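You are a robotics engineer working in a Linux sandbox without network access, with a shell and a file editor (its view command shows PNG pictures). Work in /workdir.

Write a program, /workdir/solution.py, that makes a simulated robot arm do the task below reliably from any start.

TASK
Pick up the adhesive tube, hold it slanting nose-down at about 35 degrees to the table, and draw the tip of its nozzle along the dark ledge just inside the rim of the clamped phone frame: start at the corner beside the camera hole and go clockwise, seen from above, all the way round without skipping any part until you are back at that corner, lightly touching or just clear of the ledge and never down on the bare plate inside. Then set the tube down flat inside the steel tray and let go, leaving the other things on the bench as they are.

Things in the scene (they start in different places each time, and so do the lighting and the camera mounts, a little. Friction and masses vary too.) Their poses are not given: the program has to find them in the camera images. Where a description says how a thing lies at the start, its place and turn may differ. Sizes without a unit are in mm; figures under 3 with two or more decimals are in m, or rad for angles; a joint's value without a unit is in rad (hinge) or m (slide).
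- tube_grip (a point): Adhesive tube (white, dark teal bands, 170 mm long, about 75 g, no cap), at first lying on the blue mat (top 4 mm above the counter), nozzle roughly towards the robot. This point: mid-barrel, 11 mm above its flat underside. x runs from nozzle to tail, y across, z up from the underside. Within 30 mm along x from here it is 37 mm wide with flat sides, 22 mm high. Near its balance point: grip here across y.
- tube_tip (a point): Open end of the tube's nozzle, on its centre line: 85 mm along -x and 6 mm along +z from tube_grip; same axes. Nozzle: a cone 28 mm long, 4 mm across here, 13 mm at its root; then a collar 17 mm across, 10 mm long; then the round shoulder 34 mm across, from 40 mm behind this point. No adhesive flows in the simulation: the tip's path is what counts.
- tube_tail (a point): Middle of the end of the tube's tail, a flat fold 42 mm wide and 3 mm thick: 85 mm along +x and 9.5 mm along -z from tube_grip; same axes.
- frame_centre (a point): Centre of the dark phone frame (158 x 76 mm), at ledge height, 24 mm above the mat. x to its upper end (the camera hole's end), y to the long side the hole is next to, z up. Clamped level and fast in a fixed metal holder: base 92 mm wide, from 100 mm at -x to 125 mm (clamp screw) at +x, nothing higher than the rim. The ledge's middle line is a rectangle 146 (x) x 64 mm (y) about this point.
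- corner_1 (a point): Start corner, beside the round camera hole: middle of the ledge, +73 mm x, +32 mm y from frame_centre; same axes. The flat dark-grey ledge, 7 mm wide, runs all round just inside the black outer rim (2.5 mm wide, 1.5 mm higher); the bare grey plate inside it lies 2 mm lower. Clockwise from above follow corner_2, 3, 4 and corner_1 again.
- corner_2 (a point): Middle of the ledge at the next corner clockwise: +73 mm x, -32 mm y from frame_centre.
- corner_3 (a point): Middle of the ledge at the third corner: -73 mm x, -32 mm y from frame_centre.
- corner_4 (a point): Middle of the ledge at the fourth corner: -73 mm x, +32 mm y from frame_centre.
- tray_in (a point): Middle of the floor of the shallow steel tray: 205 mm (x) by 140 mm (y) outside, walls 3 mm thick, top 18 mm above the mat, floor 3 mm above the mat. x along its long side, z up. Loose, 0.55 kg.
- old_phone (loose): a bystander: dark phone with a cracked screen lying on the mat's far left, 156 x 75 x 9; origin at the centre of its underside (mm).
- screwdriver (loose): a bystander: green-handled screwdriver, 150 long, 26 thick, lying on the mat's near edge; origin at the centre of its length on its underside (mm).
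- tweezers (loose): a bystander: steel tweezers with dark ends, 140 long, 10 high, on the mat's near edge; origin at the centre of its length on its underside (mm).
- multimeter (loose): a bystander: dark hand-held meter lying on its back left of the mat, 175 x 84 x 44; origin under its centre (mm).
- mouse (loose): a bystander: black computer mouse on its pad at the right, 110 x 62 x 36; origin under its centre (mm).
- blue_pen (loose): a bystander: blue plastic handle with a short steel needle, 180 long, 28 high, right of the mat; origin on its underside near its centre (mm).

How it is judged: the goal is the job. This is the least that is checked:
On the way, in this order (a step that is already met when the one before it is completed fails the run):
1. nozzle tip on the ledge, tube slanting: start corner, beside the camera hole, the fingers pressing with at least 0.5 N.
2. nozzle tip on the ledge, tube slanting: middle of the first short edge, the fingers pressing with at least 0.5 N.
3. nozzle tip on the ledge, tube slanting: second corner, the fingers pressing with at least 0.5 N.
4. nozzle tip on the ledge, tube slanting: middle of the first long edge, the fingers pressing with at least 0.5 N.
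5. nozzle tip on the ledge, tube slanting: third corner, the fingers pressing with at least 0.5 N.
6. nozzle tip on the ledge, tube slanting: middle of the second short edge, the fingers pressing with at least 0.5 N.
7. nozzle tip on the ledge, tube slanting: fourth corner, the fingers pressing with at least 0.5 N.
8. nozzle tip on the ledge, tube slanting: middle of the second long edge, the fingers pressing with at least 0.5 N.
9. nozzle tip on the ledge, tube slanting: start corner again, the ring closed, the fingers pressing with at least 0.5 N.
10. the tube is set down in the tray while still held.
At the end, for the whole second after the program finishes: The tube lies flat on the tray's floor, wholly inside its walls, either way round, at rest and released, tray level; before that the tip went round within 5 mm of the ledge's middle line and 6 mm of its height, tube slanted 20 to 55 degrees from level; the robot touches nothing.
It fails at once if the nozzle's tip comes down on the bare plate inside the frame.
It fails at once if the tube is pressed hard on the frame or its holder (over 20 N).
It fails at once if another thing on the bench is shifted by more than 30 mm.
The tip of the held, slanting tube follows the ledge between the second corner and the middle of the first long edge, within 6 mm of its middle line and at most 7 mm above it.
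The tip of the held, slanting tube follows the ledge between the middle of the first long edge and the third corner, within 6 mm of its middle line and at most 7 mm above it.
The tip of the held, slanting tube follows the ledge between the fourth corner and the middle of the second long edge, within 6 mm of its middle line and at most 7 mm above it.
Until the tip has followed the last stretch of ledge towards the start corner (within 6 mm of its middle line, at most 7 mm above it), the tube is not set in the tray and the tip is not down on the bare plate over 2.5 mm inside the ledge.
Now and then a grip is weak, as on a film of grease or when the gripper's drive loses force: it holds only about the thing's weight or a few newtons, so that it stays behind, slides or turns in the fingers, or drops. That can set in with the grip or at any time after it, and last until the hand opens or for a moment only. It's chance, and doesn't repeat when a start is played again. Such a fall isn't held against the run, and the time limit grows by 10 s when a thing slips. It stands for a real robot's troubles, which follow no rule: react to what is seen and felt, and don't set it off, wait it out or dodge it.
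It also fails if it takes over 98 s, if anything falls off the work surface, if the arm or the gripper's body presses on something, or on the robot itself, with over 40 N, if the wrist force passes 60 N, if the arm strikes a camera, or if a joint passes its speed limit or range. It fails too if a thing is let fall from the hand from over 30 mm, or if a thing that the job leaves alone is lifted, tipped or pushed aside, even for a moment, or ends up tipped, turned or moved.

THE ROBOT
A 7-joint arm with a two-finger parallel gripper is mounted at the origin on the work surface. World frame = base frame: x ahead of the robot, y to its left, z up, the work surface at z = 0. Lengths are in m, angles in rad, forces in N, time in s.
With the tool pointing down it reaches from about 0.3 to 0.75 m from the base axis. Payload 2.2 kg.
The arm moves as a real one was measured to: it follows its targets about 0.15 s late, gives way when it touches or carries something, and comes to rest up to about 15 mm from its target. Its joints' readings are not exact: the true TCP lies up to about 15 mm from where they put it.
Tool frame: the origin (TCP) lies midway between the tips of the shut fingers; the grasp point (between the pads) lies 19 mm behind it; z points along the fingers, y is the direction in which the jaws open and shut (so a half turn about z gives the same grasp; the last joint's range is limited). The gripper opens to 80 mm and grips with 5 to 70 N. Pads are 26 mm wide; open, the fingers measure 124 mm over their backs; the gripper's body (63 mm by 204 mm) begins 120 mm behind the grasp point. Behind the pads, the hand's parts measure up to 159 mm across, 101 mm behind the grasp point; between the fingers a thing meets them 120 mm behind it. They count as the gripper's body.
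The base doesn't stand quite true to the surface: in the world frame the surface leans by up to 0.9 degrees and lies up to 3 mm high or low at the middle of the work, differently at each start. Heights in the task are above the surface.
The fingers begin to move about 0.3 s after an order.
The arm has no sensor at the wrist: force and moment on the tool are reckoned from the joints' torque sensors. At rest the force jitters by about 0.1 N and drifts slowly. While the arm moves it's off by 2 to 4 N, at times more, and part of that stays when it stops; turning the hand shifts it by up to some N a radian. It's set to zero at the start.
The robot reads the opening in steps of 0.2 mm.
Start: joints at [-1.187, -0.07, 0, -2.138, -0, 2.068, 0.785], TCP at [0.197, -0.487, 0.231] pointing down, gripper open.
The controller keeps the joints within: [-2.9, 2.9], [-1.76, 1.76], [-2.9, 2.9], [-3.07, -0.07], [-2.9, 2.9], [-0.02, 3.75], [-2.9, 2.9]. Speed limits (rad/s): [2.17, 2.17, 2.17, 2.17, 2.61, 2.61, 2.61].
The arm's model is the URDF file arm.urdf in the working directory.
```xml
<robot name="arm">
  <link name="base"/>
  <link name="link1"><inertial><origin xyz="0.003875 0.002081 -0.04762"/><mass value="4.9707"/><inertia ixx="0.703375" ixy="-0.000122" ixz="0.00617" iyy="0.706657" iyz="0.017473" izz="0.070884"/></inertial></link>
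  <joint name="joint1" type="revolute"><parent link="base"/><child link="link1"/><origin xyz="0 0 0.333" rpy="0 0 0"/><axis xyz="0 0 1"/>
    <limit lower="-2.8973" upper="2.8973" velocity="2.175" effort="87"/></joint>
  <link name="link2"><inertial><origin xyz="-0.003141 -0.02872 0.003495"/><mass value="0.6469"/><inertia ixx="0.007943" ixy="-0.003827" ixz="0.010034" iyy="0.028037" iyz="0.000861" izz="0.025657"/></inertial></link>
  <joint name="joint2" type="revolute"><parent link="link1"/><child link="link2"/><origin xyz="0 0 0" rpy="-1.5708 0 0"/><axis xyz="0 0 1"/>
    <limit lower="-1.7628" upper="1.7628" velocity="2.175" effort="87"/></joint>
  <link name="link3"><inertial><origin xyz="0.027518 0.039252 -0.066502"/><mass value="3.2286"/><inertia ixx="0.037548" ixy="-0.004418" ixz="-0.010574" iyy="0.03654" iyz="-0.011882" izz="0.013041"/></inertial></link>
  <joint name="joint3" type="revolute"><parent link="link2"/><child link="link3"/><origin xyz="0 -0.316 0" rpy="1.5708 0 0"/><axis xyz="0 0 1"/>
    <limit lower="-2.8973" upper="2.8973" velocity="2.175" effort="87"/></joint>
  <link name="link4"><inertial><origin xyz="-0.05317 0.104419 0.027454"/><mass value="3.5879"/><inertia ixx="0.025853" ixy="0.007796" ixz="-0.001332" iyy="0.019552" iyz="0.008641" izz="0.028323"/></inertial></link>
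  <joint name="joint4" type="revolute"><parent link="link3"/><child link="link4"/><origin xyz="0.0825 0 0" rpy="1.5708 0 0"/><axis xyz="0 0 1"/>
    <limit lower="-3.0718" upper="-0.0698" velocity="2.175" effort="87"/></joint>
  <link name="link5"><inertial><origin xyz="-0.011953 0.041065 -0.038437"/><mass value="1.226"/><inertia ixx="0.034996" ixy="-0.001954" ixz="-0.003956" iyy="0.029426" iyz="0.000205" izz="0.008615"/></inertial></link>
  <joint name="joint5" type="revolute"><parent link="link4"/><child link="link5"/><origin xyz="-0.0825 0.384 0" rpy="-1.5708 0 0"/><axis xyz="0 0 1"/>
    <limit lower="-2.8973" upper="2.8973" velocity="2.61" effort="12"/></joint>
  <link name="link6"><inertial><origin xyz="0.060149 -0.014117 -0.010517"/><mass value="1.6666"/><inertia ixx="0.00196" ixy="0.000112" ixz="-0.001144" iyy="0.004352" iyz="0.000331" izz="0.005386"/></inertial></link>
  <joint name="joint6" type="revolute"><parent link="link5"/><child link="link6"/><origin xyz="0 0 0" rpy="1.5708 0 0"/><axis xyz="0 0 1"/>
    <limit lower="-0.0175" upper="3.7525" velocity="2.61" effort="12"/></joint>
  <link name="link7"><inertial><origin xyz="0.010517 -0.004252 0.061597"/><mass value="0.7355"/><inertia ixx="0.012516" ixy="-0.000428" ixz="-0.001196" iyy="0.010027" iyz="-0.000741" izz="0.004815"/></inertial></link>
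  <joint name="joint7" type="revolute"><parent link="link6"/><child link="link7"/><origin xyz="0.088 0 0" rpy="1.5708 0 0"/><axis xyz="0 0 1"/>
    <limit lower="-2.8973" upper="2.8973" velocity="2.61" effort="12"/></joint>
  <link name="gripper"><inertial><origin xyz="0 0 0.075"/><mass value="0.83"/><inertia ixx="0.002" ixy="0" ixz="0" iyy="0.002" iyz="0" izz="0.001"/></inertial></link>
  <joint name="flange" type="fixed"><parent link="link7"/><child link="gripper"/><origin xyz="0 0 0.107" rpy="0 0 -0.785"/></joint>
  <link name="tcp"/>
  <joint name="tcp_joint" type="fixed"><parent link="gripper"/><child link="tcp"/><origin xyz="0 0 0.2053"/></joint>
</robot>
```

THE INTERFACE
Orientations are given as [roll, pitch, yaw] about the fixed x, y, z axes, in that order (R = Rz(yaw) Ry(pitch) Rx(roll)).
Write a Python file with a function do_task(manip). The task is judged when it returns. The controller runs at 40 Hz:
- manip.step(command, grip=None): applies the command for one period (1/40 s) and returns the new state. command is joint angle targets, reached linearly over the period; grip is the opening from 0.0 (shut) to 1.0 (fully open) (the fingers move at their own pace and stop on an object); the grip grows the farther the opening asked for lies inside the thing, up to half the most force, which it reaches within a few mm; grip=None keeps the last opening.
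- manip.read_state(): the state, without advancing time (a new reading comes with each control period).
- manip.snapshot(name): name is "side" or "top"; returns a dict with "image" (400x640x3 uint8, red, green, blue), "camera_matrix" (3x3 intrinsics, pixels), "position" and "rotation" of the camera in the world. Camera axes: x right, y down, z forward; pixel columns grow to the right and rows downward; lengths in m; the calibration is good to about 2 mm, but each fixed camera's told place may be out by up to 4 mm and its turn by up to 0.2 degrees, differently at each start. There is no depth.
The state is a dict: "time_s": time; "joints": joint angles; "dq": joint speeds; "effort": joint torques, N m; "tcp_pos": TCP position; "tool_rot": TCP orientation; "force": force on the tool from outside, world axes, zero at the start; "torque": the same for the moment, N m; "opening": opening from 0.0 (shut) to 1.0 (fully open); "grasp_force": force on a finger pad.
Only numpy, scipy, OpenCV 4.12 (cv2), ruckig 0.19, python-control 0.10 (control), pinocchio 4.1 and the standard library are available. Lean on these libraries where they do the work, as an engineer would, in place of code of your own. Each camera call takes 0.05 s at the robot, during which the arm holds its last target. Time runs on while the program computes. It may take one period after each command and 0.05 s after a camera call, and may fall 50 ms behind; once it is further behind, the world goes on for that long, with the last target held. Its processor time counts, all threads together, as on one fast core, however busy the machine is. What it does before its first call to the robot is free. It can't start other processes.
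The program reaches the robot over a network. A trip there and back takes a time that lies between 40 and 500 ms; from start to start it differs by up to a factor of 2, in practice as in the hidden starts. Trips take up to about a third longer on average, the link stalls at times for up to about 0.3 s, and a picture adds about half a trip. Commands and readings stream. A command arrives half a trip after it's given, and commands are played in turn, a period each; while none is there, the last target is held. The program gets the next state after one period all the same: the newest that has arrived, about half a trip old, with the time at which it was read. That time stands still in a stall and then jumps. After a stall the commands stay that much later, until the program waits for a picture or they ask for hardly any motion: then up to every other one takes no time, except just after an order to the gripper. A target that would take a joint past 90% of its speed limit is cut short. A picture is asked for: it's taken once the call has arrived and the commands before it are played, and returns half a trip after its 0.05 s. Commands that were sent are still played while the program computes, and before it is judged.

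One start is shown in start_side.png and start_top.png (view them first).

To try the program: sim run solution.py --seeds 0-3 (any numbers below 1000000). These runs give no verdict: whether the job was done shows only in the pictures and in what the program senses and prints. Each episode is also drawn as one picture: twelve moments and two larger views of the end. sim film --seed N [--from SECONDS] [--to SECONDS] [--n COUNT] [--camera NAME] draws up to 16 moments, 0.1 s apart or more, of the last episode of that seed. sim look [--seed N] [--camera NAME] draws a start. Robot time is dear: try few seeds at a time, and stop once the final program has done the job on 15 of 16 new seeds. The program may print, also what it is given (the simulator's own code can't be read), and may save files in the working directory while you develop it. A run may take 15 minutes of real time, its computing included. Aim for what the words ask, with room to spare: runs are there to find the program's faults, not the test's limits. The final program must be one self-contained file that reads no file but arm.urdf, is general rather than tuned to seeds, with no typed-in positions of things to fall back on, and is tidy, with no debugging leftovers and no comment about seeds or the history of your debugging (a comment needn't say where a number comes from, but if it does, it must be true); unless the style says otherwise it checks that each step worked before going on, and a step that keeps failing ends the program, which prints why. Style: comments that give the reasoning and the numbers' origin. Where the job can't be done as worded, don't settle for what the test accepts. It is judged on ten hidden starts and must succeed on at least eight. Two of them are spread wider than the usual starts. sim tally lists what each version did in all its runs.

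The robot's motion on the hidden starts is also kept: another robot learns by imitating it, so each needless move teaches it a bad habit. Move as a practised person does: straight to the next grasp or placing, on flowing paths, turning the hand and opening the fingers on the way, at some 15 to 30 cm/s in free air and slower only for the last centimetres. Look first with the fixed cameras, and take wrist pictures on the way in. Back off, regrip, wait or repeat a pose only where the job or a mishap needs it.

View /workdir/start_side.png

View /workdir/start_top.png

```bash
cd /workdir; ls -la; sim --help; sim run --help; sim look --help; sim film --help; nproc; python3 -V
```

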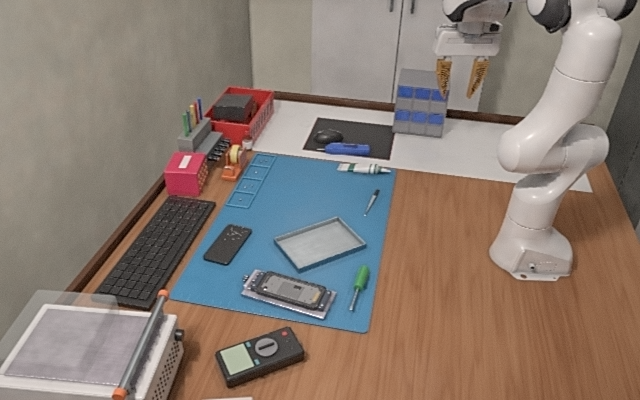

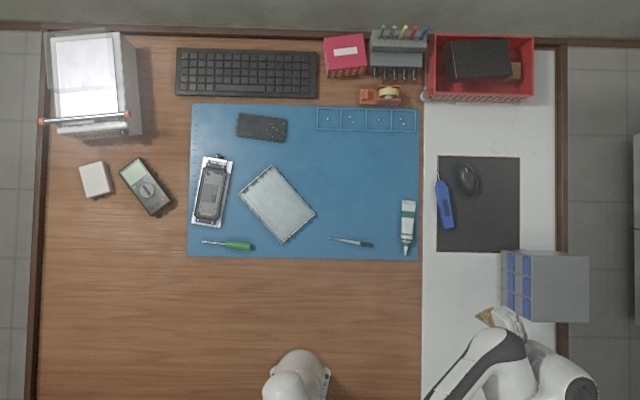

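```text
total 696
drwxr-xr-x  3 agent agent   4096 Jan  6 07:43 .
drwxr-xr-x 23 root  root    4096 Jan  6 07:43 ..
-rw-r--r--  1 agent agent   3568 Jan  1  1970 arm.urdf
drwxr-xr-x  2 agent agent   4096 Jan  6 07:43 pics
-rw-r--r--  1 agent agent 369586 Jan  1  1970 start_side.png
-rw-r--r--  1 agent agent 320042 Jan  1  1970 start_top.png
usage: sim [-h] {run,look,film,tally} ...

positional arguments:
  {run,look,film,tally}

options:
  -h, --help            show this help message and exit
usage: sim run [-h] [--seeds SEEDS] [--film] program

positional arguments:
  program

options:
  -h, --help     show this help message and exit
  --seeds SEEDS
  --film
usage: sim look [-h] [--seed SEED] [--camera CAMERA]

options:
  -h, --help       show this help message and exit
  --seed SEED
  --camera CAMERA
usage: sim film [-h] [--seed SEED] [--from START] [--to STOP] [--n N]
                [--camera CAMERA]

options:
  -h, --help       show this help message and exit
  --seed SEED
  --from START
  --to STOP
  --n N
  --camera CAMERA
4
Python 3.13.15
```

```bash
cd /workdir; cat arm.urdf | head -5; ls pics; for s in 0 1 2; do sim look --seed $s; done; sim look --seed 0 --camera side; ls pics; sim tally; python3 -c "import PIL, matplotlib; print('ok')"; pip list 2>/dev/null
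```

```text
<robot name="arm">
  <link name="base"/>
  <link name="link1"><inertial><origin xyz="0.003875 0.002081 -0.04762"/><mass value="4.9707"/><inertia ixx="0.703375" ixy="-0.000122" ixz="0.00617" iyy="0.706657" iyz="0.017473" izz="0.070884"/></inertial></link>
  <joint name="joint1" type="revolute"><parent link="base"/><child link="link1"/><origin xyz="0 0 0.333" rpy="0 0 0"/><axis xyz="0 0 1"/>
    <limit lower="-2.8973" upper="2.8973" velocity="2.175" effort="87"/></joint>
picture: /workdir/pics/look_1.png
picture: /workdir/pics/look_2.png
picture: /workdir/pics/look_3.png
picture: /workdir/pics/look_4.png
look_1.png
look_2.png
look_3.png
look_4.png
no runs yet
ok
```

View /workdir/pics/look_1.png

View /workdir/pics/look_2.png

View /workdir/pics/look_4.png

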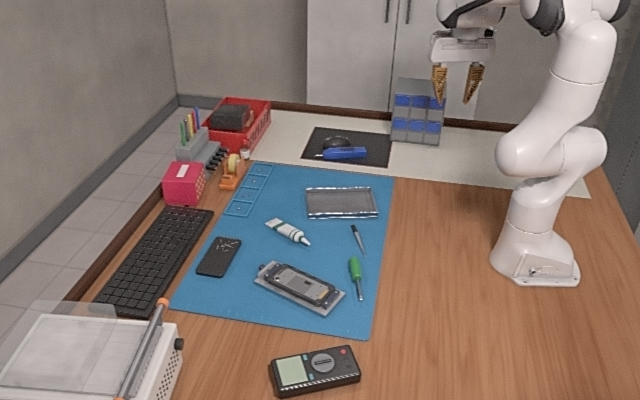

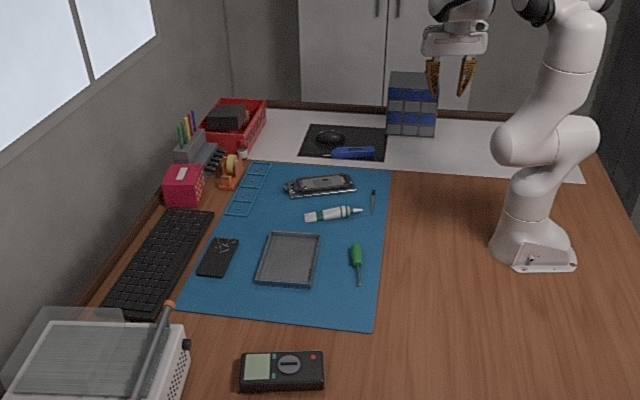

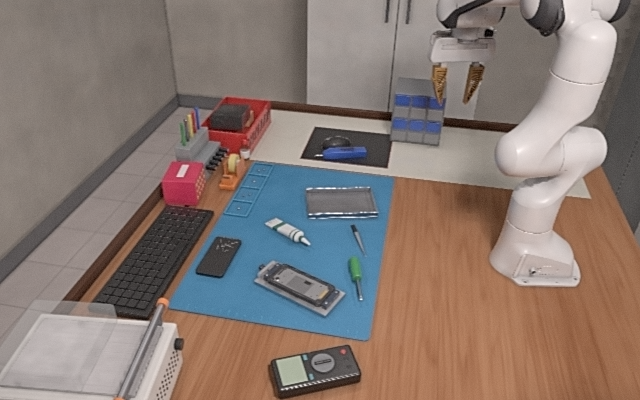

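```bash
cd /workdir; mkdir -p dev data; cat > dev/snap.py <<'E'
import numpy as np, pickle, time, os
def do_task(manip):
    s=manip.read_state()
    out={'state':s}
    for k in range(2):
        for n in ('top','side'):
            out[n+str(k)]=manip.snapshot(n)
            print(n, manip.read_state()['time_s'])
    i=len([f for f in os.listdir('data') if f.startswith('snap')])
    name='data/snap_%d.pkl'%int(abs(out['top0']['position'][0])*1e7)
    pickle.dump(out,open(name,'wb'))
    print(name)
    print(s)
    for n in ('top0','side0'):
        print({k:v for k,v in out[n].items() if k!='image'})
E
time sim run dev/snap.py --seeds 0-1; ls data
```

```text
seed 0: ran (2.33 s)
  peaks (forces smoothed over 0.04 s; joint_speed as a share of its limit): {'wrist_N': 0.08, 'joint_speed': 0.0}
  printed:
    top 0.1833
    side 0.4333
    top 0.7
    side 0.9583
    data/snap_4844420.pkl
    {'time_s': 0.0, 'joints': array([-1.18700535e+00, -7.08817015e-02,  2.06329889e-05, -2.14003027e+00,
           -9.21716186e-08,  2.06797958e+00,  7.85010251e-01]), 'dq': array([-2.38999031e-03, -1.05152903e-03, -2.13666582e-03, -1.85978529e-04,
            1.25615466e-03,  2.77254526e-03,  8.22013891e-05]), 'effort': array([ -0.11053638, -27.61351942,  -0.14643364,  23.00351135,
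             0.56614042,   2.47914685,   0.09631597]), 'tcp_pos': array([ 0.19631877, -0.48613161,  0.23056846]), 'tool_rot': array([ 3.14159110e+00,  1.16898830e-03, -1.18699498e+00]), 'force': array([0., 0., 0.]), 'torque': array([-0.0016986 , -0.00109872, -0.00255496]), 'grasp_force': 0.0, 'opening': 1.0004347826086957}
    {'camera_matrix': array([[425.54850739,   0.        , 318.26105187],
           [  0.        , 425.54850739, 195.93569621],
           [  0.        ,   0.        ,   1.        ]]), 'position': array([ 0.48444207, -0.04879286,  1.31324215]), 'rotation': array([-3.07965928,  0.00635632, -1.57673257])}
    {'camera_matrix': array([[543.89778954,   0.        , 309.9880427 ],
           [  0.        , 543.89778954, 210.32972089],
           [  0.        ,   0.        ,   1.        ]]), 'position': array([0.32096739, 1.18937066, 0.92799408]), 'rotation': array([-2.18190624, -0.01415033, -2.93641133])}
seed 1: ran (2.12 s)
  peaks (forces smoothed over 0.04 s; joint_speed as a share of its limit): {'wrist_N': 0.06, 'joint_speed': 0.0}
  printed:
    top 0.1417
    side 0.3667
    top 0.5667
    side 0.7667
    data/snap_4856420.pkl
    {'time_s': 0.0, 'joints': array([-1.18699882e+00, -7.08772817e-02,  1.18221529e-06, -2.14003822e+00,
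            1.64027803e-06,  2.06799494e+00,  7.84997385e-01]), 'dq': array([-1.95092125e-03, -8.78064846e-05,  2.58803819e-03,  2.06985515e-03,
            1.51280362e-03,  1.34523396e-03,  1.00484039e-03]), 'effort': array([  0.30994324, -27.68842215,   0.30753738,  23.00895162,
             0.60014374,   2.480067  ,   0.09474937]), 'tcp_pos': array([ 0.19631338, -0.48613484,  0.23056379]), 'tool_rot': array([-3.14159129e+00,  1.16600136e-03, -1.18699581e+00]), 'force': array([0., 0., 0.]), 'torque': array([ 0.00252126, -0.00576853,  0.00170668]), 'grasp_force': 0.0, 'opening': 1.0004347826086957}
    {'camera_matrix': array([[425.54850739,   0.        , 318.26105187],
           [  0.        , 425.54850739, 195.93569621],
           [  0.        ,   0.        ,   1.        ]]), 'position': array([ 0.48564209, -0.02691372,  1.33415531]), 'rotation': array([-3.08300677e+00,  1.48539359e-04, -1.59103251e+00])}
    {'camera_matrix': array([[543.89778954,   0.        , 309.9880427 ],
           [  0.        , 543.89778954, 210.32972089],
           [  0.        ,   0.        ,   1.        ]]), 'position': array([0.33179373, 1.21237699, 0.93092823]), 'rotation': array([-2.1813631 ,  0.00620983, -2.96297695])}
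2 run
snap_4844420.pkl
snap_4856420.pkl

real	0m3.019s
user	0m0.036s
sys	0m0.008s
```

```bash
cd /workdir; rm data/*; cat > dev/snap.py <<'E'
import numpy as np, pickle
def do_task(manip):
    out={'state':manip.read_state()}
    for n in ('top','side'):
        out[n]=manip.snapshot(n)
    name='data/tmp_%d.pkl'%int(abs(out['top']['position'][0])*1e7)
    pickle.dump(out,open(name,'wb'))
    print(name, manip.read_state()['time_s'])
E
sim run dev/snap.py --seeds 0-23 > o.txt; python3 - <<'E'
import re,os
t=open('o.txt').read()
for s,n,tt in re.findall(r'seed (\d+):.*?(data/tmp_\d+.pkl) (\S+)',t,re.S):
    os.rename(n,'data/snap_%s.pkl'%s); print(s,tt,end='; ')
E
cat > dev/mont.py <<'E'
import pickle,cv2,numpy as np
ims=[]
for s in range(24):
    d=pickle.load(open(f'data/snap_{s}.pkl','rb'))
    im=d['top']['image'][80:290,160:460,::-1].copy()
    cv2.putText(im,str(s),(2,14),0,.5,(0,255,255))
    ims.append(im)
cv2.imwrite('m.png',np.vstack([np.hstack(ims[i*6:i*6+6]) for i in range(4)]))
E
python3 dev/mont.py
```

View /workdir/m.png

```text
0 0.4333; 1 0.3667; 2 0.5583; 3 0.4583; 4 0.3583; 5 0.6833; 6 0.4083; 7 0.55; 8 0.4417; 9 0.4833; 10 0.5; 11 0.45; 12 0.475; 13 0.4167; 14 0.4583; 15 0.4167; 16 0.3667; 17 0.4417; 18 0.45; 19 0.5833; 20 0.4333; 21 0.4; 22 0.5083; 23 0.5333;
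```

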